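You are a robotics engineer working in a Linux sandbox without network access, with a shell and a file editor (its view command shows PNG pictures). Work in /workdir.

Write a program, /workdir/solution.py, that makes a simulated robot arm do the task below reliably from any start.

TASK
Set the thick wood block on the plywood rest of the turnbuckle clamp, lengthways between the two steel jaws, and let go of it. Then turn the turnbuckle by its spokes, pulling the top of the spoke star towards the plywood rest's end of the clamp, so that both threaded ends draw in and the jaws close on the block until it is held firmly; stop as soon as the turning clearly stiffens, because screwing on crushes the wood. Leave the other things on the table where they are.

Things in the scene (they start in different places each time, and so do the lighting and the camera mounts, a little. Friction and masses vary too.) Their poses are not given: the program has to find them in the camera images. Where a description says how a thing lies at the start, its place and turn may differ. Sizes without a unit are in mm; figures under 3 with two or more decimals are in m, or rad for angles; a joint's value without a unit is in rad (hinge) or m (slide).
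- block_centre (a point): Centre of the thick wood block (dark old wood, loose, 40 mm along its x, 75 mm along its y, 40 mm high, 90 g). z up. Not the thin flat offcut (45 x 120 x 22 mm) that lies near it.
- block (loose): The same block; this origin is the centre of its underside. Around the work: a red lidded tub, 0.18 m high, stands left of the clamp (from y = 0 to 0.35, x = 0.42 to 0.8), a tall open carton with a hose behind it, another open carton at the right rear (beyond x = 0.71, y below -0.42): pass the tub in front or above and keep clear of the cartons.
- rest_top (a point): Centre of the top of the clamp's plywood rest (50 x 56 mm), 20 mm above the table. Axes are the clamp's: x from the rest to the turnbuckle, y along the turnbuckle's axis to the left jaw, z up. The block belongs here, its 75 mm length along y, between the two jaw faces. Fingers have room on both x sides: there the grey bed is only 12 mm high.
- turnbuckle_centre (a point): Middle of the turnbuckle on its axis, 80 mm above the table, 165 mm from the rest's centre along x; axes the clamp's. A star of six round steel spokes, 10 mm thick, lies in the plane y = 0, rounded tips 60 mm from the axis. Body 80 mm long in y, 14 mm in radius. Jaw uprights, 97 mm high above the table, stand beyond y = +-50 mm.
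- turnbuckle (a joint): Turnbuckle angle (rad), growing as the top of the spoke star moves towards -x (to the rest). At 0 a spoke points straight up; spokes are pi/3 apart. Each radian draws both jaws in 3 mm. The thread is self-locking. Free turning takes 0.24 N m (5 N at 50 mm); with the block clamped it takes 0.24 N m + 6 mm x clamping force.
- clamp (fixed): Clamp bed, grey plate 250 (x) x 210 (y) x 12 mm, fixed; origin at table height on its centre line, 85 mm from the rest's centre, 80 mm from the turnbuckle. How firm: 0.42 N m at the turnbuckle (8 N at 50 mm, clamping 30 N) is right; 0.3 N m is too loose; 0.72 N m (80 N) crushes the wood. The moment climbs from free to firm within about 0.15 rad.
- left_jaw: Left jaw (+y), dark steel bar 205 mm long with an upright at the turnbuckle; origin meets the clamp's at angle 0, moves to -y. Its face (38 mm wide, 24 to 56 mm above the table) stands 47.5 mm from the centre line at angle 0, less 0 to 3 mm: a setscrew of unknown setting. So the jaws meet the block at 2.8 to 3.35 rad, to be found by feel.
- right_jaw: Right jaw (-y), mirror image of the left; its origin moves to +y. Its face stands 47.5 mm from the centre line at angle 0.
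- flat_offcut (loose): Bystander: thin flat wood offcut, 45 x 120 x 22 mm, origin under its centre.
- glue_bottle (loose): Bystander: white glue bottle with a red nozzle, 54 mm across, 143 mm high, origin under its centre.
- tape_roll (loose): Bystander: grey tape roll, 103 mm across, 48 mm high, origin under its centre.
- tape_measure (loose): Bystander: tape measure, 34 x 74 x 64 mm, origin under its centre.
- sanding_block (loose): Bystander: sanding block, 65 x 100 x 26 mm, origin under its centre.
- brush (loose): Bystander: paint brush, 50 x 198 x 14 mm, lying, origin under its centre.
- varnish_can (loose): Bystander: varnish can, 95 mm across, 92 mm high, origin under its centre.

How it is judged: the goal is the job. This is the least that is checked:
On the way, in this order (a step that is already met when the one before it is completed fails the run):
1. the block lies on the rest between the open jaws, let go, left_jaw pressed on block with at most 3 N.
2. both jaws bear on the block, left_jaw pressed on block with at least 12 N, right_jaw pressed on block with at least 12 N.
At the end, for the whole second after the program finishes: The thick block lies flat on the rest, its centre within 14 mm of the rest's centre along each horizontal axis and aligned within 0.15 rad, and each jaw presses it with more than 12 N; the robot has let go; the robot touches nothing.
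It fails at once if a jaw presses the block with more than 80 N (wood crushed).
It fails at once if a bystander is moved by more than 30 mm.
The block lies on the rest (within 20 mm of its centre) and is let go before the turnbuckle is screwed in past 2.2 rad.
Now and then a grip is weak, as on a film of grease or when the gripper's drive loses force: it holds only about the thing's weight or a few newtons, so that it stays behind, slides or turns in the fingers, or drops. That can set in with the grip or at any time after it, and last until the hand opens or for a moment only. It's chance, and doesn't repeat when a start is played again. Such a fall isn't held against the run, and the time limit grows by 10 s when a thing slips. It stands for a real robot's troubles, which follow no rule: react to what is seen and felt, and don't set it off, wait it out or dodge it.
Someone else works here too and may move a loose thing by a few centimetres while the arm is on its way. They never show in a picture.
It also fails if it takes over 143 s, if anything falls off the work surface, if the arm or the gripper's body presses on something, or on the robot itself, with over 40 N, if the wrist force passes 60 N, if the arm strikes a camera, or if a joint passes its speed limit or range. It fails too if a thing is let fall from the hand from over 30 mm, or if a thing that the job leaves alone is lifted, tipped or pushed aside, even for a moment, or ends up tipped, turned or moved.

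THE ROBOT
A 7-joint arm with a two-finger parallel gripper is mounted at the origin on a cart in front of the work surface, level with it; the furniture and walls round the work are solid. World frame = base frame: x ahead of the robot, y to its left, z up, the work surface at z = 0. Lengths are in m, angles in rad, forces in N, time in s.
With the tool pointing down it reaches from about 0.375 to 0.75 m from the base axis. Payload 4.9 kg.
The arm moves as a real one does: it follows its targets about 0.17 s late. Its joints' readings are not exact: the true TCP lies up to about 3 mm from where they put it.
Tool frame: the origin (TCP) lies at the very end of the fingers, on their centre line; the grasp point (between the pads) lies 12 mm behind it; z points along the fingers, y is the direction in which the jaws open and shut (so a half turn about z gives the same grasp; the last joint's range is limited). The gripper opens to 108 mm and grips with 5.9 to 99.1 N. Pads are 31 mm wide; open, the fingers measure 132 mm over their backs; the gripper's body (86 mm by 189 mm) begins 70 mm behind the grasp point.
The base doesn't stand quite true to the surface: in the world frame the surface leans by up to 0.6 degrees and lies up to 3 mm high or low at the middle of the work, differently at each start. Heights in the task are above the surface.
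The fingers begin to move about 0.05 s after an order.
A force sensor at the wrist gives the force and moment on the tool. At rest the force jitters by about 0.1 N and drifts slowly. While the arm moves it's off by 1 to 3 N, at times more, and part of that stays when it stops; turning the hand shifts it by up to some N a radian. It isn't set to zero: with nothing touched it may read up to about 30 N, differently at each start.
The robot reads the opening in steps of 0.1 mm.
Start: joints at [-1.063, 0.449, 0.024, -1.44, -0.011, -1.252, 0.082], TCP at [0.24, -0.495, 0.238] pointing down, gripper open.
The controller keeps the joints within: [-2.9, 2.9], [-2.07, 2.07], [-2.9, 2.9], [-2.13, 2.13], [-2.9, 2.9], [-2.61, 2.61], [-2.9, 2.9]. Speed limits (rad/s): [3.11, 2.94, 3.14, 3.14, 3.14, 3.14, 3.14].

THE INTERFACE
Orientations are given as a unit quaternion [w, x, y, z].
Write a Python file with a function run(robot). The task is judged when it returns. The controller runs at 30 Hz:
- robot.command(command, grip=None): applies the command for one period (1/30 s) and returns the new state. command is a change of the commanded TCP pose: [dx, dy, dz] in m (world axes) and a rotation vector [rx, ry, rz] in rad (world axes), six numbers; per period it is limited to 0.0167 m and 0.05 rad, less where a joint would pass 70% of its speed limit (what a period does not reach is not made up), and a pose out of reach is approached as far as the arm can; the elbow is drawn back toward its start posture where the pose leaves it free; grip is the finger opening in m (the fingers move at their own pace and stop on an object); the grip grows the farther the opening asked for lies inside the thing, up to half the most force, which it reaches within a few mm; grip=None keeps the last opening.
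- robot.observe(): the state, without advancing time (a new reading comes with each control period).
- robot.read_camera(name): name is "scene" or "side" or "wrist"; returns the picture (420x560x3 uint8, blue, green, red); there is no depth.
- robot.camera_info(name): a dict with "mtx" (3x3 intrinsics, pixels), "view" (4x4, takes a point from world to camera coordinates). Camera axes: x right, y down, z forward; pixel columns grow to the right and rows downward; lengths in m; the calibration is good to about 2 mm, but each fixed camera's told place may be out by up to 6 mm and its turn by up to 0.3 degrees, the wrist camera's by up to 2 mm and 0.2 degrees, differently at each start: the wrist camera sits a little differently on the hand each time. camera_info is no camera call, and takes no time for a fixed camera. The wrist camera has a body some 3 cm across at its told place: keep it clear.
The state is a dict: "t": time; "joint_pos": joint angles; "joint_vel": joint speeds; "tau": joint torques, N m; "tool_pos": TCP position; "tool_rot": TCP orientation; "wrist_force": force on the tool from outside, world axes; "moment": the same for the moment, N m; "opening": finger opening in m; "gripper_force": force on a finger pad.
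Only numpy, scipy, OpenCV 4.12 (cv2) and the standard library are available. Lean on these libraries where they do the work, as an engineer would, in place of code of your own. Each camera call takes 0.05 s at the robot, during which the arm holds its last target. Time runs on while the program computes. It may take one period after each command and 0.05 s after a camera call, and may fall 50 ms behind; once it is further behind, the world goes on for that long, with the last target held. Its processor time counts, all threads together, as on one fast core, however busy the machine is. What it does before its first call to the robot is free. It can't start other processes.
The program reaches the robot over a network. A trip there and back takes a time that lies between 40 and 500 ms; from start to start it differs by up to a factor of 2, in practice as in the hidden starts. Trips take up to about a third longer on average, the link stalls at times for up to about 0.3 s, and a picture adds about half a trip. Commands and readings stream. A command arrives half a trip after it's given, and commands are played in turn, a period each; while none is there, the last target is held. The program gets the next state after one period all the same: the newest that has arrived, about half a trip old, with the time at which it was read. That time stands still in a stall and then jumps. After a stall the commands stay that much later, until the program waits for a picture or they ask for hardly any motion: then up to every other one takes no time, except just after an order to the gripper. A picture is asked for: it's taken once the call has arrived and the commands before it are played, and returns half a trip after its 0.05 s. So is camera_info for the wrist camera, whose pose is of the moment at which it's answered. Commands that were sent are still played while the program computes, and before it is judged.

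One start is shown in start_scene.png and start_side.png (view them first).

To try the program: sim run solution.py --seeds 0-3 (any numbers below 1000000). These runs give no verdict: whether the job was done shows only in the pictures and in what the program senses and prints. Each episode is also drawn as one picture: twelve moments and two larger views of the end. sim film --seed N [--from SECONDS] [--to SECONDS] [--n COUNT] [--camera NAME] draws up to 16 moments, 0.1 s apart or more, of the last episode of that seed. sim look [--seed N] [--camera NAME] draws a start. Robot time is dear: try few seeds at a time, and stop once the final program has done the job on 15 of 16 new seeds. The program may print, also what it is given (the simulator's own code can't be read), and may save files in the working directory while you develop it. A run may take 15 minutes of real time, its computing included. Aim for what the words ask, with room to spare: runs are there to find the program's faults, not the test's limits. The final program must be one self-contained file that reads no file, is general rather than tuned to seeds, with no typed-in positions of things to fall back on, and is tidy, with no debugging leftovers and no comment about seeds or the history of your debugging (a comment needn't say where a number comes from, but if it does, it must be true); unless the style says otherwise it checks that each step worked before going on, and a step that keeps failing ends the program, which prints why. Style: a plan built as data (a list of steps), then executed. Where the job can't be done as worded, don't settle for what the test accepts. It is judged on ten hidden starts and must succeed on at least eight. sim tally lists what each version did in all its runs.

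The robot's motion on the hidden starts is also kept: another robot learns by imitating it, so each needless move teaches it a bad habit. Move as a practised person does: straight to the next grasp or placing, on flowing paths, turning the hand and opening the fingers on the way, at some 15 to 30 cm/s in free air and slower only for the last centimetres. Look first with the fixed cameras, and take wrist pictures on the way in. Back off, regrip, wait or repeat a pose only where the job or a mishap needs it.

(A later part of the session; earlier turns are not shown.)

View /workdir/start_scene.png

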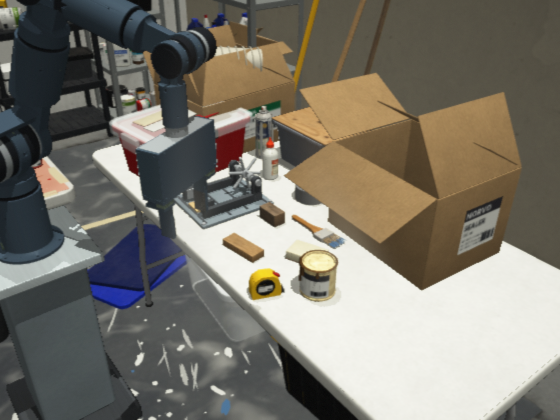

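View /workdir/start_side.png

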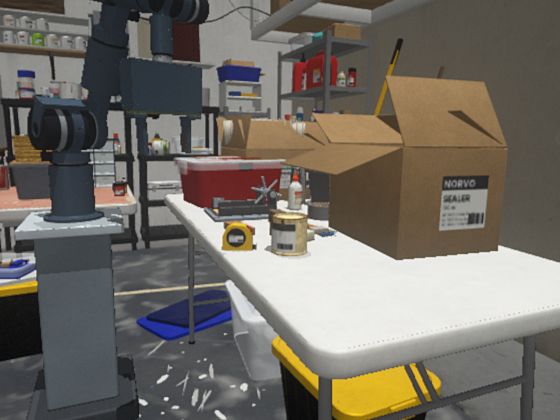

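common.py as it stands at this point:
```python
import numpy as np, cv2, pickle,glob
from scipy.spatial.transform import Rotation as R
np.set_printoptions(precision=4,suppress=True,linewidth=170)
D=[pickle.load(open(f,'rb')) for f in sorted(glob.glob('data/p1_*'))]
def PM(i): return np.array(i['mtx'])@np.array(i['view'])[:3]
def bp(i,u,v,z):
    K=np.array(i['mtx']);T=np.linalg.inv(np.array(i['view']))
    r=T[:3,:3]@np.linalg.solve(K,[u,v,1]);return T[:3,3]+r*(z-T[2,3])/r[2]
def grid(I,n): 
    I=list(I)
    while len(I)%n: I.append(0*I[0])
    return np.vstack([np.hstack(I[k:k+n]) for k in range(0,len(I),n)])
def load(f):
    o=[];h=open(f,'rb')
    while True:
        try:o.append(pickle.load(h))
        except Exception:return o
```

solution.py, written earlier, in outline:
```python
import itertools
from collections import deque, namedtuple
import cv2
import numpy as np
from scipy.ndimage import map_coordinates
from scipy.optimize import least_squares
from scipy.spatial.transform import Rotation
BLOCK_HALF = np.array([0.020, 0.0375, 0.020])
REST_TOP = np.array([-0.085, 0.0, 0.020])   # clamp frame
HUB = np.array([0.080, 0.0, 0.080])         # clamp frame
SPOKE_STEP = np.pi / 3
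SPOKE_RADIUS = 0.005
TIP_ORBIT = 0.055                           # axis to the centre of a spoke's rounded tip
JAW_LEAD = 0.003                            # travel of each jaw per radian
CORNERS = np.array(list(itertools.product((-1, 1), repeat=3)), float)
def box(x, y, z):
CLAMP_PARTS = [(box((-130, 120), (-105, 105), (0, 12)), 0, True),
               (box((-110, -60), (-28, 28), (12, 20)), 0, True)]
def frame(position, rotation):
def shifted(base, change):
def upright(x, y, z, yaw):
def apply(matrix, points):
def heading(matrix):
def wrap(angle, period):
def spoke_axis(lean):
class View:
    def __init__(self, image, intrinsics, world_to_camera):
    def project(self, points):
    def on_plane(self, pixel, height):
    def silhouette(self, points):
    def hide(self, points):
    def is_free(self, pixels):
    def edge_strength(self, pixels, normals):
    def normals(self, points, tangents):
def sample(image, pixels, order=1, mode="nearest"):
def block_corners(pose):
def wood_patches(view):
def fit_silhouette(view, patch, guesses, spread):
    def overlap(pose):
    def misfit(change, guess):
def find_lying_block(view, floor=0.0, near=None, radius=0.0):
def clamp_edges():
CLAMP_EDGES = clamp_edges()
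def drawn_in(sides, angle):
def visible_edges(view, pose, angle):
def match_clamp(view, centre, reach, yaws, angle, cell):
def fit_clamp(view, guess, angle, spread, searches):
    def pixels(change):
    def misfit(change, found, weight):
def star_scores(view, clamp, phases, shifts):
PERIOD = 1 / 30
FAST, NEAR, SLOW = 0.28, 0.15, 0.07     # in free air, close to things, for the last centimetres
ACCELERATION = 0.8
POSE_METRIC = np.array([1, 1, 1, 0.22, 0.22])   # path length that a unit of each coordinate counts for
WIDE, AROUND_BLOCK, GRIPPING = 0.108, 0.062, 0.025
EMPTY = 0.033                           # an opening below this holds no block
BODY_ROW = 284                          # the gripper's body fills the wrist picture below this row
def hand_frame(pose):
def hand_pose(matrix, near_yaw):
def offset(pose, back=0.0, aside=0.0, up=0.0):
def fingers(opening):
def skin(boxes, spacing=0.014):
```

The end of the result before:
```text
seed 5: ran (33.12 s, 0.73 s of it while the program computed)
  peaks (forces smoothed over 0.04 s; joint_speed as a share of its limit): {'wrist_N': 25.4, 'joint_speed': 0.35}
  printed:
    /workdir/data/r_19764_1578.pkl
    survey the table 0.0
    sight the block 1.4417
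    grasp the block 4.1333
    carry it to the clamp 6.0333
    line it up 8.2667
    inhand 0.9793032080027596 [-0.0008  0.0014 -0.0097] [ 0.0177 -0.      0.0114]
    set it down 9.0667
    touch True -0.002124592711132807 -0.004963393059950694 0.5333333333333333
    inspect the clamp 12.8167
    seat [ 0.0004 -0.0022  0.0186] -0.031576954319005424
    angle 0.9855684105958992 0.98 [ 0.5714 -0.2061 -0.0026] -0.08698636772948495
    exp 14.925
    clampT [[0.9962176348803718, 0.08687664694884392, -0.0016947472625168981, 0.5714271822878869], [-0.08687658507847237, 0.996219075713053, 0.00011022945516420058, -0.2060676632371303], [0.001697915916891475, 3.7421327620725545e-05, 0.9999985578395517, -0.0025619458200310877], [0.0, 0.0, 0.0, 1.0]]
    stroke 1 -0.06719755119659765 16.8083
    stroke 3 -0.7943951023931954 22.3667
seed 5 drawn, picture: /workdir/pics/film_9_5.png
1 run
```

```bash
cd /workdir; cat > t10.py <<'E'
from common import *
import sys
from solution import *
L=load(sys.argv[1]);t0,t1,st=float(sys.argv[2]),float(sys.argv[3]),int(sys.argv[4])
logs=[l for l in L if l[0]=='log' and t0<l[3]['t']<t1]
f0=np.mean([l[3]['wrist_force'] for l in logs[:4]],0);m0=np.mean([l[3]['moment'] for l in logs[:4]],0)
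for _,p,g,s,c in logs[::st]:
    ci=np.linalg.inv(c);e=apply(ci,s['tool_pos'])-HUB+[WIDE/2,0,0];ec=apply(ci,p[:3])-HUB+[WIDE/2,0,0]
    F=ci[:3,:3]@(s['wrist_force']-f0);M=ci[:3,:3]@(s['moment']-m0)
    if e[0]>.005: th=-np.arcsin(min(1,(e[0]-.005)/.055));cp=np.array([e[0],0,.055*np.cos(th)])
    else: th=np.arctan2(-e[0],e[2])+np.arcsin(.005/np.hypot(e[0],e[2]));cp=e
    print('%.2f'%s['t'],(ec*1e3).round(1)[[0,2]],(e*1e3).round(1)[[0,2]],'th %.3f'%th,F.round(2),'My %.3f'%M[1],'tq %.3f %.3f'%(np.cross(cp,F)[1],M[1]+np.cross(e-[WIDE/2,0,0],F)[1]),'%.4f %.2f'%(s['opening'],s['gripper_force']))
E
python3 t10.py data/r_19764* 5.6 7 2;echo; python3 t10.py data/r_19764* 9 13 2; echo; python3 t10.py data/r_19764* 16.7 33 3
```

View /workdir/pics/film_9_5.png

```text
5.63 [-121.9  -62. ] [-121.5  -50. ] th 1.999 [-0.49 -0.32 -0.03] My 0.016 tq 0.021 0.035 0.0621 0.00
5.71 [-121.9  -62. ] [-121.6  -54.9] th 2.032 [0.33 0.01 0.55] My -0.021 tq 0.049 0.058 0.0621 0.00
5.76 [-121.9  -62. ] [-121.8  -57.6] th 2.050 [-0.16  0.33 -0.13] My 0.015 tq -0.007 0.001 0.0621 0.00
5.83 [-121.9  -62. ] [-121.9  -60. ] th 2.065 [-0.27 -0.26  0.59] My 0.024 tq 0.088 0.144 0.0615 0.00
5.89 [-121.9  -62. ] [-121.9  -61. ] th 2.071 [-0.21  0.12  0.26] My 0.016 tq 0.045 0.075 0.0558 0.00
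5.97 [-121.9  -62. ] [-121.9  -61.2] th 2.073 [-0.18  0.23  0.33] My 0.008 tq 0.051 0.076 0.0466 0.00
6.03 [-121.9  -62. ] [-121.9  -61.2] th 2.073 [ 0.08  0.31 -0.03] My -0.012 tq -0.008 -0.022 0.0399 49.53
6.08 [-121.9  -62. ] [-121.9  -61.2] th 2.073 [0.35 0.18 1.78] My -0.068 tq 0.195 0.223 0.0399 49.52
6.14 [-121.9  -61.7] [-121.9  -61.2] th 2.073 [-0.1   0.51  2.13] My 0.028 tq 0.265 0.408 0.0399 49.53
6.20 [-121.9  -59.6] [-121.9  -61.2] th 2.073 [-1.15  1.14  4.23] My 0.207 tq 0.587 1.022 0.0399 49.53
6.24 [-121.9  -54.3] [-121.8  -61.2] th 2.073 [-1.14  1.22  4.4 ] My 0.223 tq 0.605 1.066 0.0399 49.53
6.29 [-121.9  -45.9] [-121.8  -61.2] th 2.073 [-1.35  1.3   4.96] My 0.254 tq 0.686 1.208 0.0399 49.54
6.42 [-121.9  -36.1] [-121.8  -61.2] th 2.073 [-1.41  1.58  6.11] My 0.297 tq 0.830 1.457 0.0399 49.54
6.49 [-121.9  -26.1] [-121.8  -61.2] th 2.073 [-1.41  1.5   5.92] My 0.276 tq 0.807 1.403 0.0399 49.54
6.53 [-121.9  -16.1] [-121.8  -61.2] th 2.073 [-1.31  1.52  5.51] My 0.270 tq 0.752 1.320 0.0399 49.54
6.59 [-121.9   -6.2] [-121.8  -61.2] th 2.073 [-0.8   0.77  2.19] My 0.181 tq 0.315 0.615 0.0399 49.53
6.68 [-121.8    3. ] [-122.   -60.8] th 2.070 [ 0.24  0.38 -1.15] My -0.013 tq -0.155 -0.230 0.0399 49.52
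6.77 [-121.6   10.8] [-122.7  -57.4] th 2.045 [-0.99 -0.38 -2.06] My 0.016 tq -0.196 -0.291 0.0399 49.52
6.83 [-121.4   15.5] [-122.7  -51.7] th 2.007 [-0.51 -0.08 -2.4 ] My 0.025 tq -0.269 -0.373 0.0399 49.51
6.88 [-121.1   17.1] [-122.4  -45.1] th 1.962 [ 0.25  1.49 -2.17] My 0.004 tq -0.277 -0.390 0.0399 49.52
6.97 [-120.7   17.1] [-121.8  -31. ] th 1.860 [ 0.12  0.41 -1.78] My 0.003 tq -0.221 -0.314 0.0399 49.52

9.07 [-111.   10.] [-110.9   10.6] th 1.520 [-0.17 -0.19 -0.09] My 0.008 tq -0.012 -0.010 0.0399 49.52
9.26 [-112.3   14.1] [-112.3   14.6] th 1.486 [ 0.05 -0.06  0.05] My 0.005 tq 0.007 0.015 0.0399 49.52
9.28 [-112.3   14. ] [-112.3   14.6] th 1.486 [-0.01 -0.    0.03] My -0.004 tq 0.003 0.000 0.0399 49.52
9.28 [-111.7   13.4] [-112.3   14.6] th 1.486 [-0.01 -0.    0.03] My -0.004 tq 0.003 0.000 0.0399 49.52
9.46 [-110.9   11.7] [-112.3   14.6] th 1.486 [0.   0.07 0.15] My -0.007 tq 0.017 0.018 0.0399 49.52
9.48 [-110.3    8.7] [-112.3   14.6] th 1.486 [-0.09 -0.15  0.15] My -0.003 tq 0.016 0.021 0.0399 49.52
9.55 [-110.2    4.6] [-112.3   14.5] th 1.486 [ 0.02 -0.06  0.02] My -0.000 tq 0.002 0.003 0.0399 49.52
9.66 [-110.2   -0. ] [-112.2   14.5] th 1.486 [0.11 0.06 0.31] My 0.000 tq 0.037 0.054 0.0399 49.52
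9.72 [-110.2   -4.7] [-112.2   14.5] th 1.486 [0.34 0.15 0.07] My -0.017 tq 0.013 0.000 0.0399 49.52
9.80 [-110.2   -9.4] [-112.1   14.5] th 1.487 [ 0.13 -0.02  0.18] My 0.002 tq 0.022 0.033 0.0399 49.52
9.86 [-110.2  -14. ] [-111.7   14.3] th 1.488 [0.   0.28 0.29] My 0.012 tq 0.032 0.059 0.0399 49.52
9.93 [-110.2  -18.7] [-110.8   13.9] th 1.491 [0.21 0.52 0.51] My -0.020 tq 0.060 0.068 0.0399 49.52
9.99 [-110.2  -23.3] [-110.    12.1] th 1.507 [ 0.31 -0.11  0.36] My 0.003 tq 0.043 0.066 0.0399 49.52
10.06 [-110.2  -27.2] [-109.8    8.7] th 1.537 [ 0.39 -0.4   0.72] My -0.007 tq 0.082 0.114 0.0399 49.52
10.12 [-110.2  -29. ] [-109.9    4.2] th 1.578 [0.26 0.42 0.34] My 0.003 tq 0.039 0.060 0.0399 49.52
10.19 [-110.2  -29.5] [-110.1   -0.5] th 1.621 [0.16 0.34 0.1 ] My -0.007 tq 0.011 0.009 0.0399 49.52
10.27 [-110.2  -29.8] [-110.2   -5.9] th 1.669 [-0.13 -0.45 -0.78] My 0.001 tq -0.085 -0.126 0.0399 49.52
10.33 [-110.2  -30. ] [-110.2  -10.5] th 1.711 [-0.27  0.2   0.6 ] My -0.015 tq 0.069 0.087 0.0399 49.52
10.40 [-110.2  -30.3] [-110.2  -15.1] th 1.752 [-0.51 -0.   -0.04] My -0.008 tq 0.004 -0.007 0.0399 41.60
10.47 [-110.2  -30.5] [-110.2  -19.7] th 1.792 [ 0.19  0.94 -0.46] My -0.010 tq -0.055 -0.090 0.0399 41.57
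10.53 [-110.2  -30.8] [-110.3  -23.8] th 1.828 [ 0.17  0.34 -0.3 ] My -0.004 tq -0.037 -0.057 0.0399 41.57
10.60 [-110.2  -31. ] [-110.5  -26.8] th 1.853 [-0.16  0.08 -0.69] My 0.007 tq -0.072 -0.102 0.0399 41.57
10.66 [-110.2  -31.3] [-110.5  -28.2] th 1.865 [-0.06  0.07 -0.55] My -0.013 tq -0.058 -0.101 0.0399 41.57
10.72 [-110.2  -31.5] [-110.3  -28.8] th 1.870 [ 0.38 -0.01  0.01] My -0.022 tq -0.010 -0.032 0.0399 41.57
10.77 [-110.2  -31.8] [-110.1  -29.1] th 1.873 [0.31 0.09 0.05] My -0.007 tq -0.004 -0.008 0.0399 41.57
10.86 [-110.2  -32. ] [-110.1  -29.5] th 1.877 [-0.    0.22  0.19] My -0.007 tq 0.021 0.024 0.0399 41.57
10.93 [-110.2  -32.3] [-110.1  -29.9] th 1.880 [-0.27 -0.    0.22] My -0.019 tq 0.032 0.026 0.0399 41.57
10.97 [-110.2  -32.5] [-110.1  -30.1] th 1.882 [0.08 0.17 0.33] My -0.010 tq 0.034 0.043 0.0399 41.57
11.06 [-110.2  -32.8] [-110.2  -30.5] th 1.885 [0.29 0.01 0.22] My -0.026 tq 0.015 0.001 0.0399 41.57
11.12 [-110.2  -33. ] [-110.2  -30.8] th 1.887 [0.33 0.02 0.11] My -0.012 tq 0.002 -0.005 0.0399 41.57
11.18 [-110.2  -33.3] [-110.2  -31.1] th 1.889 [ 0.25  0.1  -0.24] My -0.008 tq -0.034 -0.055 0.0399 41.57
11.26 [-110.2  -33.5] [-110.2  -31.4] th 1.892 [ 0.14  0.1  -0.1 ] My -0.023 tq -0.015 -0.043 0.0399 41.57
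11.32 [-110.2  -33.8] [-110.2  -31.6] th 1.893 [ 0.35  0.01 -0.12] My -0.017 tq -0.024 -0.047 0.0399 41.57
11.39 [-110.2  -34. ] [-110.1  -31.7] th 1.895 [ 0.22  0.18 -0.23] My -0.004 tq -0.032 -0.049 0.0399 41.57
11.43 [-110.2  -34.3] [-110.1  -31.8] th 1.896 [ 0.02  0.03 -0.01] My -0.014 tq -0.002 -0.017 0.0399 41.57
11.50 [-110.2  -34.5] [-110.1  -32. ] th 1.898 [ 0.04  0.16 -0.28] My -0.005 tq -0.032 -0.052 0.0399 41.57
11.57 [-110.2  -34.8] [-110.1  -32.3] th 1.899 [ 0.29  0.19 -0.26] My -0.014 tq -0.038 -0.067 0.0399 41.57
11.67 [-110.2  -35. ] [-110.1  -32.6] th 1.902 [0.21 0.32 0.08] My -0.011 tq 0.002 -0.005 0.0399 41.58
11.73 [-110.2  -35.3] [-110.1  -32.9] th 1.904 [ 0.03  0.16 -0.03] My -0.013 tq -0.004 -0.019 0.0399 41.57
11.80 [-110.2  -35.5] [-110.1  -33.1] th 1.906 [-0.35 -0.08 -0.08] My 0.009 tq 0.003 0.007 0.0399 41.57
11.85 [-110.2  -35.8] [-110.1  -33.3] th 1.908 [-0.21  0.    0.07] My 0.017 tq 0.014 0.035 0.0399 41.57
11.93 [-110.2  -36. ] [-110.1  -33.6] th 1.910 [-0.09  0.02 -0.14] My 0.015 tq -0.012 -0.005 0.0399 41.57
12.01 [-110.2  -36.3] [-110.1  -33.8] th 1.912 [-0.03  0.25 -0.08] My 0.004 tq -0.008 -0.009 0.0399 41.57
12.07 [-110.2  -36.5] [-110.  -34.] th 1.914 [-0.07  0.34 -0.31] My 0.006 tq -0.031 -0.042 0.0399 41.57
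12.10 [-110.2  -36.8] [-110.   -34.1] th 1.915 [ 0.05  0.26 -0.07] My 0.004 tq -0.010 -0.010 0.0399 41.57
12.17 [-110.2  -37. ] [-110.   -34.3] th 1.916 [-0.12 -0.    1.52] My 0.070 tq 0.172 0.324 0.0399 41.57
12.27 [-110.2  -37.3] [-110.   -34.5] th 1.918 [-0.81  0.81  8.91] My 0.379 tq 1.008 1.868 0.0399 41.59
12.33 [-110.2  -37.3] [-110.   -34.5] th 1.918 [-1.71  1.11 13.03] My 0.577 tq 1.492 2.773 0.0399 41.60
12.39 [-110.2  -37.3] [-110.   -34.6] th 1.919 [-1.9   1.24 15.28] My 0.707 tq 1.746 3.277 0.0399 41.60
12.46 [-110.2  -37.3] [-110.   -34.6] th 1.919 [-2.39  1.61 18.01] My 0.851 tq 2.064 3.887 0.0399 41.61
12.53 [-110.2  -37.3] [-110.   -34.7] th 1.919 [-2.96  1.85 21.45] My 1.052 tq 2.461 4.671 0.0399 41.62
12.60 [-110.2  -37.3] [-110.   -34.7] th 1.920 [-3.48  2.25 24.46] My 1.206 tq 2.811 5.339 0.0399 41.63
12.67 [-110.2  -37.3] [-109.9  -34.7] th 1.920 [-2.69  2.19 23.66] My 1.001 tq 2.695 4.973 0.0399 41.16
12.74 [-110.2  -37.3] [-109.3  -35.5] th 1.928 [ 0.14  0.33 -0.09] My 0.000 tq -0.015 -0.020 0.0443 0.00
12.78 [-110.2  -37.3] [-109.5  -35.7] th 1.930 [-0.19  0.14  0.95] My 0.020 tq 0.111 0.182 0.0479 0.00
12.82 [-110.2  -37.3] [-109.7  -36. ] th 1.931 [-0.35  0.42  0.84] My 0.021 tq 0.105 0.172 0.0530 0.00
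12.94 [-110.2  -37.3] [-109.9  -36.4] th 1.934 [-0.07  0.08  0.76] My -0.005 tq 0.086 0.123 0.0612 0.00
12.99 [-110.2  -36.9] [-109.9  -36.5] th 1.934 [-0.26  0.16  0.76] My -0.003 tq 0.093 0.131 0.0618 0.00

16.71 [17.7 45.3] [17.9 46.4] th -0.237 [ 0.22  0.21 -0.09] My -0.007 tq 0.013 0.000 0.1075 0.00
16.81 [17.7 45.3] [17.9 46.2] th -0.237 [-0.22 -0.3   0.19] My 0.007 tq -0.015 0.004 0.1075 0.00
16.93 [17.6 45.3] [17.8 45.9] th -0.235 [-0.06 -0.12  0.3 ] My -0.000 tq -0.008 0.008 0.1075 0.00
17.02 [16.3 45.3] [17.8 45.8] th -0.235 [-0.23 -0.12  0.29] My 0.015 tq -0.018 0.014 0.1075 0.00
17.12 [13.5 45.3] [17.7 45.6] th -0.234 [-0.07 -0.36  0.23] My 0.018 tq -0.008 0.023 0.1075 0.00
17.17 [10.5 45.3] [17.7 45.6] th -0.234 [ 0.05 -0.19  0.14] My 0.017 tq -0.000 0.024 0.1075 0.00
17.26 [ 7.5 45.6] [17.7 45.5] th -0.233 [-0.02 -0.    0.08] My 0.001 tq -0.002 0.004 0.1075 0.00
17.43 [ 4.6 46. ] [17.5 45.2] th -0.230 [-0.03 -0.    0.01] My -0.009 tq -0.002 -0.009 0.1075 0.00
17.53 [ 1.6 46.2] [16.5 45.1] th -0.210 [ 0.1  -0.07 -0.3 ] My -0.009 tq 0.010 -0.015 0.1075 0.00
17.62 [-1.4 46.2] [14.5 45.3] th -0.173 [-0.22 -0.15 -0.48] My 0.024 tq -0.005 -0.006 0.1075 0.00
17.73 [-4.4 46. ] [11.5 45.7] th -0.118 [ 0.41  0.13 -0.75] My -0.005 tq 0.031 -0.018 0.1075 0.00
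17.84 [-7.4 45.7] [ 8.4 46.2] th -0.063 [ 5.62 -0.23 -4.4 ] My -1.128 tq 0.346 -1.069 0.1075 3.18
17.90 [-10.3  45.1] [ 7.5 46.3] th -0.045 [ 5.14 -1.5  -5.5 ] My -0.813 tq 0.323 -0.831 0.1075 2.35
18.04 [-13.2  44.3] [ 3.1 46.7] th 0.040 [ 5.4  -0.2  -3.14] My -0.955 tq 0.262 -0.863 0.1075 2.44
18.13 [-16.1  43.4] [ 0.4 46.8] th 0.099 [ 5.27 -0.63 -3.72] My -0.989 tq 0.248 -0.942 0.1075 2.42
18.24 [-18.8  42.2] [-2.7 46.6] th 0.166 [ 5.17 -0.37 -3.56] My -1.066 tq 0.232 -1.026 0.1075 2.43
18.33 [-21.5  40.9] [-5.3 46.4] th 0.222 [ 5.41  0.16 -3.22] My -1.119 tq 0.234 -1.059 0.1075 2.43
18.42 [-24.2  39.4] [-7.7 46. ] th 0.273 [ 6.17 -0.1  -2.81] My -1.167 tq 0.262 -1.057 0.1075 2.43
18.51 [-26.7  37.8] [-10.3  45.5] th 0.329 [ 6.53 -0.81 -2.68] My -1.204 tq 0.269 -1.079 0.1075 2.44
18.56 [-29.  36.] [-11.6  45.2] th 0.360 [ 6.49  0.12 -2.31] My -1.241 tq 0.266 -1.100 0.1075 2.46
18.73 [-31.3  34. ] [-16.2  43.7] th 0.462 [ 5.82  0.24 -0.34] My -1.272 tq 0.249 -1.042 0.1075 2.51
18.82 [-33.5  31.9] [-18.8  42.6] th 0.524 [5.48 0.67 0.87] My -1.262 tq 0.250 -0.965 0.1075 2.56
18.92 [-35.5  29.7] [-21.2  41.4] th 0.582 [4.7  1.14 1.82] My -1.223 tq 0.233 -0.891 0.1075 2.60
19.02 [-37.3  27.3] [-23.9  39.9] th 0.648 [4.27 1.82 2.92] My -1.147 tq 0.240 -0.749 0.1075 2.73
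19.12 [-39.   24.9] [-27.3  37.8] th 0.732 [3.01 1.66 4.51] My -0.927 tq 0.237 -0.447 0.1075 2.78
19.23 [-40.5  22.3] [-30.   35.7] th 0.807 [3.08 1.71 3.52] My -0.919 tq 0.216 -0.513 0.1075 2.55
19.33 [-41.9  19.6] [-32.6  33.3] th 0.882 [2.4  2.16 4.67] My -0.814 tq 0.232 -0.330 0.1075 2.76
19.41 [-42.8  17.5] [-34.2  31.6] th 0.932 [2.3  2.54 5.48] My -0.803 tq 0.260 -0.247 0.1075 2.79
19.52 [-43.   17.1] [-36.5  28.9] th 1.009 [2.27 2.4  4.44] My -0.768 tq 0.228 -0.301 0.1075 2.79
19.63 [-43.   17.5] [-38.5  26.3] th 1.080 [2.21 4.14 4.49] My -0.744 tq 0.231 -0.270 0.1075 2.73
19.73 [-43.3  21.7] [-39.9  24. ] th 1.137 [2.54 3.36 5.35] My -0.821 tq 0.275 -0.257 0.1075 2.82
19.82 [-44.1  33.2] [-41.1  22. ] th 1.186 [2.6  3.47 4.78] My -0.812 tq 0.254 -0.300 0.1075 2.79
19.93 [-45.2  47.9] [-42.2  19.9] th 1.239 [2.66 3.34 4.41] My -0.779 tq 0.239 -0.302 0.1075 2.65
20.03 [-45.6  61.3] [-42.8  18.7] th 1.265 [2.66 3.65 3.85] My -0.804 tq 0.214 -0.382 0.1075 2.46
20.11 [-41.4  70.6] [-42.9  18.8] th 1.265 [3.54 3.57 3.11] My -1.006 tq 0.200 -0.639 0.1075 2.25
20.23 [-31.2  73.8] [-46.2  23.7] th 1.193 [-0.11  0.15 -1.94] My 0.067 tq -0.092 -0.129 0.1075 0.00
20.29 [-17.4  74. ] [-46.3  30.2] th 1.084 [-0.64  0.12 -2.21] My 0.041 tq -0.121 -0.199 0.1075 0.00
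20.38 [-2.4 74. ] [-45.9  43.7] th 0.889 [ 0.83 -0.14 -0.1 ] My 0.024 tq 0.032 0.051 0.1075 0.00
20.53 [12.6 74. ] [-44.2  63.5] th 0.672 [-0.87 -0.53  0.27] My 0.093 tq -0.043 0.064 0.1075 0.00
20.63 [27.6 74. ] [-38.1  72. ] th 0.548 [-0.93  0.17 -0.22] My 0.105 tq -0.076 0.017 0.1075 0.00
20.73 [41.6 73.8] [-27.7  75.7] th 0.413 [-0.53 -1.08 -0.65] My 0.074 tq -0.058 -0.019 0.1075 0.00
20.80 [51.9 70.4] [-19.2  76.2] th 0.310 [-1.68 -0.75 -0.95] My 0.073 tq -0.146 -0.124 0.1075 0.00
20.92 [55.8 61.5] [-2.6 75.9] th 0.101 [-0.13 -0.63  0.19] My 0.045 tq -0.010 0.046 0.1075 0.00
21.02 [55.6 53.6] [13.4 75.7] th -0.153 [-0.33 -0.16  1.14] My 0.016 tq -0.033 0.037 0.1075 0.00
21.10 [55.1 46.7] [24.5 75.6] th -0.363 [0.26 0.33 1.09] My 0.010 tq -0.013 0.061 0.1075 0.00
21.23 [54.5 39.7] [41.6 74.5] th -0.728 [1.3  0.27 0.57] My -0.053 tq 0.030 0.051 0.1075 0.00
21.33 [54.  32.7] [51.7 69.1] th -1.013 [2.8  1.03 1.51] My -0.135 tq 0.004 0.062 0.1075 0.00
21.43 [53.5 26.2] [54.2 60.7] th -1.106 [ 0.65 -0.81 -0.79] My -0.004 tq 0.058 0.035 0.1075 0.00
21.53 [53.3 23.3] [55.1 53.7] th -1.146 [-0.23 -0.2  -0.6 ] My 0.010 tq 0.028 -0.002 0.1075 0.00
21.63 [53.2 23.2] [55.  47.1] th -1.141 [-0.04 -0.22 -0.08] My 0.008 tq 0.003 0.006 0.1075 0.00
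21.72 [53.2 23.2] [54.6 41.4] th -1.126 [-0.26 -0.32 -0.32] My 0.031 tq 0.012 0.021 0.1075 0.00
21.82 [53.2 23.2] [54.1 33.6] th -1.102 [ 0.99  0.47 -0.32] My 0.009 tq 0.042 0.042 0.1075 0.00
21.91 [53.2 23.2] [53.5 28.3] th -1.080 [-0.06  0.28 -0.55] My 0.031 tq 0.028 0.029 0.1075 0.00
22.01 [53.2 23.2] [53.1 24.8] th -1.065 [ 0.04 -0.48 -0.56] My 0.007 tq 0.031 0.007 0.1075 0.00
22.13 [53.2 23.2] [53.4 24. ] th -1.074 [-0.03 -0.   -0.46] My 0.003 tq 0.024 0.002 0.1075 0.00
22.23 [53.2 23.2] [53.4 23.9] th -1.075 [ 0.07  0.05 -0.34] My -0.005 tq 0.020 -0.004 0.1075 0.00
22.33 [53.2 23.2] [53.3 23.8] th -1.072 [-0.01  0.11 -0.24] My 0.008 tq 0.013 0.008 0.1075 0.00
22.43 [53.2 23.2] [53.3 23.8] th -1.073 [ 0.06  0.05 -0.01] My -0.010 tq 0.002 -0.009 0.1075 0.00
22.53 [52.8 23.2] [53.4 23.7] th -1.075 [-0.13 -0.14 -0.31] My 0.038 tq 0.013 0.035 0.1075 0.00
22.62 [51.4 23.2] [53.4 23.6] th -1.075 [-0.13 -0.12 -0.26] My 0.019 tq 0.011 0.015 0.1075 0.00
22.73 [49.4 23.2] [53.3 23.6] th -1.073 [-0.08  0.06 -0.17] My 0.021 tq 0.007 0.019 0.1075 0.00
22.82 [47.4 23.2] [53.3 23.6] th -1.072 [-0.15  0.05 -0.27] My 0.023 tq 0.010 0.020 0.1075 0.00
22.87 [45.4 23.2] [53.3 23.5] th -1.071 [-0.06 -0.05 -0.21] My 0.003 tq 0.010 0.001 0.1075 0.00
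23.02 [43.7 23.9] [52.6 22.9] th -1.046 [ 0.21  0.03 -0.58] My 0.012 tq 0.036 0.016 0.1075 0.00
23.09 [42.4 25.3] [51.8 22.8] th -1.016 [ 0.32 -0.29 -0.86] My 0.012 tq 0.054 0.018 0.1075 0.00
23.23 [41.  26.8] [49.4 23.3] th -0.938 [-0.25 -0.37 -0.18] My -0.006 tq 0.001 -0.012 0.1075 0.00
23.32 [39.6 28.3] [47.8 23.7] th -0.891 [-0.66  0.2  -0.67] My 0.037 tq 0.009 0.018 0.1075 0.00
23.43 [38.2 29.6] [46.9 23.9] th -0.866 [ 5.27 -0.82 -1.56] My -1.004 tq 0.261 -0.890 0.1075 2.55
23.52 [36.7 31. ] [46.  24.8] th -0.841 [ 6.11 -0.41 -0.5 ] My -1.348 tq 0.247 -1.201 0.1075 3.22
23.62 [35.2 32.3] [44.8 26.1] th -0.810 [ 5.73 -0.89 -0.66] My -1.350 tq 0.247 -1.206 0.1075 3.22
23.73 [33.7 33.6] [43.2 27.8] th -0.769 [ 5.54 -0.89 -0.67] My -1.347 tq 0.248 -1.201 0.1075 3.16
23.81 [32.1 34.7] [42.2 28.8] th -0.742 [ 6.27 -1.18 -0.89] My -1.329 tq 0.292 -1.159 0.1075 3.11
23.93 [31.2 35.4] [40.5 30.4] th -0.701 [ 5.81 -0.54 -0.37] My -1.297 tq 0.259 -1.125 0.1075 3.02
24.02 [30.6 35.8] [39.1 31.7] th -0.668 [ 5.62 -0.88  0.06] My -1.250 tq 0.240 -1.071 0.1075 2.94
24.11 [30.2 36.1] [37.6 32.9] th -0.635 [ 5.7  -1.19 -0.16] My -1.219 tq 0.258 -1.034 0.1075 2.86
24.23 [29.7 36.4] [35.8 34.3] th -0.594 [ 5.11 -0.39 -0.37] My -1.185 tq 0.246 -1.016 0.1075 2.76
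24.32 [29.1 36.8] [34.3 35.4] th -0.563 [ 5.02 -0.21 -0.51] My -1.090 tq 0.251 -0.922 0.1075 2.61
24.43 [28.6 37.1] [32.9 36.3] th -0.533 [ 5.05  0.06 -0.42] My -1.076 tq 0.253 -0.901 0.1075 2.56
24.53 [28.1 37.4] [32.3 36.8] th -0.519 [ 5.   -0.37 -0.38] My -1.124 tq 0.251 -0.949 0.1075 2.62
24.64 [27.6 37.7] [31.7 37.1] th -0.507 [ 5.3  -0.36 -0.51] My -1.128 tq 0.271 -0.943 0.1075 2.64
24.72 [27.1 38. ] [31.3 37.3] th -0.499 [ 5.26 -0.23 -0.18] My -1.134 tq 0.260 -0.942 0.1075 2.63
24.80 [26.6 38.3] [30.9 37.6] th -0.490 [ 5.34 -0.3  -0.32] My -1.129 tq 0.269 -0.935 0.1075 2.61
24.92 [26.1 38.6] [30.3 38. ] th -0.477 [ 5.28 -0.3  -0.32] My -1.108 tq 0.268 -0.915 0.1075 2.58
25.03 [25.6 38.9] [29.7 38.3] th -0.465 [ 5.27 -0.37 -0.15] My -1.117 tq 0.263 -0.919 0.1075 2.55
25.12 [25.  39.2] [29.2 38.6] th -0.456 [ 5.51 -0.34  0.1 ] My -1.116 tq 0.269 -0.900 0.1075 2.53
25.22 [24.5 39.5] [28.7 38.9] th -0.445 [ 5.48 -0.66 -0.23] My -1.106 tq 0.279 -0.899 0.1075 2.51
25.33 [24.  39.8] [28.  39.2] th -0.432 [ 5.19 -0.29 -0.05] My -1.081 tq 0.260 -0.879 0.1075 2.51
25.43 [23.4 40.1] [27.5 39.5] th -0.422 [ 5.06 -0.14 -0.23] My -1.100 tq 0.260 -0.907 0.1075 2.50
25.53 [22.9 40.3] [26.9 39.8] th -0.410 [ 4.88 -0.26 -0.09] My -1.094 tq 0.249 -0.902 0.1075 2.49
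25.59 [22.4 40.6] [26.6 40. ] th -0.403 [ 4.87 -0.27 -0.  ] My -1.101 tq 0.246 -0.906 0.1075 2.53
25.73 [21.8 40.9] [25.8 40.3] th -0.388 [5.25 0.1  0.37] My -1.104 tq 0.258 -0.882 0.1075 2.51
25.84 [21.3 41.1] [25.1 40.7] th -0.375 [ 5.11 -0.24  0.3 ] My -1.097 tq 0.254 -0.881 0.1075 2.51
25.93 [20.7 41.4] [24.7 40.9] th -0.366 [4.87 0.03 0.32] My -1.093 tq 0.242 -0.884 0.1075 2.50
26.03 [20.2 41.6] [24.  41.2] th -0.354 [ 5.04 -0.05  0.5 ] My -1.119 tq 0.248 -0.897 0.1075 2.50
26.13 [19.6 41.9] [23.5 41.4] th -0.342 [5.15 0.05 0.64] My -1.135 tq 0.252 -0.903 0.1075 2.52
26.23 [19.1 42.1] [22.9 41.7] th -0.331 [5.26 0.06 0.45] My -1.132 tq 0.263 -0.899 0.1075 2.51
26.26 [18.5 42.3] [22.7 41.7] th -0.328 [5.13 0.04 0.47] My -1.128 tq 0.256 -0.899 0.1075 2.50
26.43 [18.  42.5] [21.7 42.1] th -0.309 [5.49 0.06 0.19] My -1.136 tq 0.283 -0.898 0.1075 2.50
26.53 [17.4 42.8] [21.1 42.4] th -0.297 [5.35 0.29 0.48] My -1.144 tq 0.271 -0.902 0.1075 2.51
26.63 [16.8 43. ] [20.5 42.6] th -0.285 [5.17 0.37 0.51] My -1.135 tq 0.262 -0.898 0.1075 2.50
26.72 [16.3 43.2] [20.  42.8] th -0.276 [5.12 0.1  0.93] My -1.160 tq 0.252 -0.909 0.1075 2.51
26.80 [15.7 43.4] [19.5 42.9] th -0.267 [4.95 0.16 0.29] My -1.163 tq 0.257 -0.940 0.1075 2.64
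26.93 [15.2 43.6] [18.9 43.1] th -0.256 [ 5.85  0.45 -0.19] My -1.255 tq 0.315 -1.010 0.1075 2.94
27.02 [14.6 43.8] [18.4 43.3] th -0.247 [ 6.64  0.07 -1.11] My -1.332 tq 0.375 -1.084 0.1075 3.17
27.13 [14.  43.9] [17.9 43.5] th -0.237 [ 7.38 -0.31 -1.5 ] My -1.412 tq 0.421 -1.145 0.1075 3.44
27.23 [13.4 44.1] [17.5 43.6] th -0.229 [ 7.55 -0.13 -2.11] My -1.484 tq 0.441 -1.232 0.1075 3.66
27.32 [12.9 44.3] [17.  43.8] th -0.220 [ 7.71 -0.35 -2.7 ] My -1.540 tq 0.460 -1.302 0.1075 3.89
27.38 [12.3 44.4] [16.7 43.9] th -0.215 [ 8.1  -0.53 -3.41] My -1.596 tq 0.492 -1.368 0.1075 4.06
27.52 [11.7 44.6] [16.1 44.1] th -0.203 [ 8.87 -0.76 -3.92] My -1.708 tq 0.541 -1.466 0.1075 4.40
27.61 [11.7 44.6] [15.6 44.2] th -0.195 [ 9.39 -1.04 -4.76] My -1.771 tq 0.581 -1.539 0.1075 4.64
27.68 [11.7 44.6] [15.3 44.3] th -0.188 [ 9.85 -1.21 -4.89] My -1.837 tq 0.607 -1.591 0.1075 4.84
27.82 [11.7 44.6] [14.6 44.4] th -0.175 [10.47 -1.12 -6.35] My -1.957 tq 0.660 -1.742 0.1075 5.23
27.93 [11.7 44.6] [14.1 44.6] th -0.166 [11.1  -1.08 -6.95] My -2.033 tq 0.700 -1.816 0.1075 5.53
28.01 [11.7 44.6] [13.7 44.6] th -0.160 [11.44 -1.38 -7.35] My -2.074 tq 0.722 -1.859 0.1075 5.69
28.12 [11.7 44.6] [13.6 44.7] th -0.156 [11.54 -1.34 -7.68] My -2.108 tq 0.731 -1.903 0.1075 5.81
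28.23 [11.7 44.6] [13.5 44.7] th -0.156 [11.69 -1.41 -7.54] My -2.137 tq 0.737 -1.920 0.1075 5.81
28.33 [11.7 44.6] [13.5 44.7] th -0.156 [11.67 -1.32 -7.53] My -2.137 tq 0.736 -1.921 0.1075 5.81
28.40 [11.7 44.6] [13.5 44.7] th -0.156 [11.76 -1.31 -7.58] My -2.131 tq 0.741 -1.912 0.1075 5.80
28.52 [11.7 44.6] [13.5 44.7] th -0.156 [11.47 -1.24 -7.35] My -2.135 tq 0.723 -1.920 0.1075 5.76
28.62 [11.7 44.6] [13.5 44.7] th -0.156 [11.36 -1.15 -7.29] My -2.113 tq 0.716 -1.901 0.1075 5.73
28.73 [11.7 44.6] [13.5 44.7] th -0.155 [11.31 -1.16 -7.23] My -2.086 tq 0.712 -1.874 0.1075 5.69
28.83 [11.7 44.6] [13.5 44.7] th -0.155 [11.27 -1.02 -7.34] My -2.077 tq 0.712 -1.870 0.1075 5.66
28.93 [11.7 44.6] [13.5 44.7] th -0.156 [11.19 -1.03 -7.07] My -2.074 tq 0.704 -1.860 0.1075 5.63
29.02 [11.7 44.6] [13.5 44.7] th -0.156 [11.19 -0.92 -7.19] My -2.048 tq 0.705 -1.839 0.1075 5.61
29.12 [11.7 44.6] [13.5 44.7] th -0.155 [11.18 -0.85 -7.09] My -2.054 tq 0.703 -1.842 0.1075 5.59
29.23 [11.7 44.6] [13.5 44.7] th -0.155 [11.16 -0.87 -7.1 ] My -2.058 tq 0.702 -1.847 0.1075 5.58
29.32 [11.7 44.6] [13.5 44.7] th -0.155 [11.17 -0.89 -7.01] My -2.053 tq 0.702 -1.838 0.1075 5.56
29.43 [11.7 44.6] [13.5 44.7] th -0.155 [11.08 -0.85 -7.  ] My -2.043 tq 0.697 -1.832 0.1075 5.55
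29.54 [11.7 44.6] [13.5 44.7] th -0.155 [11.07 -0.84 -7.07] My -2.047 tq 0.697 -1.839 0.1075 5.54
29.63 [11.7 44.6] [13.5 44.7] th -0.155 [11.04 -0.85 -6.93] My -2.044 tq 0.694 -1.831 0.1075 5.53
29.71 [11.7 44.6] [13.5 44.7] th -0.155 [10.99 -0.83 -6.88] My -2.037 tq 0.690 -1.825 0.1075 5.52
29.83 [11.7 44.6] [13.5 44.7] th -0.155 [10.92 -0.85 -6.93] My -2.029 tq 0.687 -1.822 0.1075 5.51
29.93 [11.7 44.6] [13.5 44.7] th -0.155 [10.85 -0.82 -6.77] My -2.027 tq 0.681 -1.817 0.1075 5.51
30.03 [11.7 44.6] [13.5 44.7] th -0.155 [10.93 -0.82 -6.85] My -2.033 tq 0.686 -1.822 0.1075 5.50
30.13 [11.8 44.9] [13.5 44.7] th -0.155 [10.93 -0.79 -6.85] My -2.031 tq 0.686 -1.820 0.1075 5.50
30.20 [13.  48.5] [13.5 44.7] th -0.155 [10.89 -0.72 -6.9 ] My -2.025 tq 0.685 -1.817 0.1075 5.49
30.33 [15.2 55. ] [13.5 44.7] th -0.155 [10.96 -0.66 -6.78] My -2.026 tq 0.687 -1.811 0.1075 5.49
30.39 [17.4 61.6] [13.5 44.7] th -0.155 [10.92 -0.6  -6.78] My -2.022 tq 0.685 -1.809 0.1075 5.48
30.53 [19.6 68.2] [13.5 44.7] th -0.155 [11.17 -0.7  -7.27] My -2.040 tq 0.705 -1.836 0.1075 5.53
30.62 [21.3 73.4] [12.9 45.4] th -0.144 [ 10.99  -0.31 -12.4 ] My -1.772 tq 0.759 -1.782 0.1075 5.66
30.71 [21.7 74.6] [13.  48.6] th -0.146 [ 6.06  0.04 -6.86] My -0.909 tq 0.419 -0.897 0.1075 2.88
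30.81 [21.7 74.6] [13.8 55. ] th -0.161 [0.39 0.18 0.48] My -0.001 tq 0.014 0.039 0.1075 0.07
31.50 [21.7 74.6] [21.6 75. ] th -0.307 [-0.22 -0.23 -0.54] My 0.027 tq 0.000 -0.007 0.1075 0.00
```

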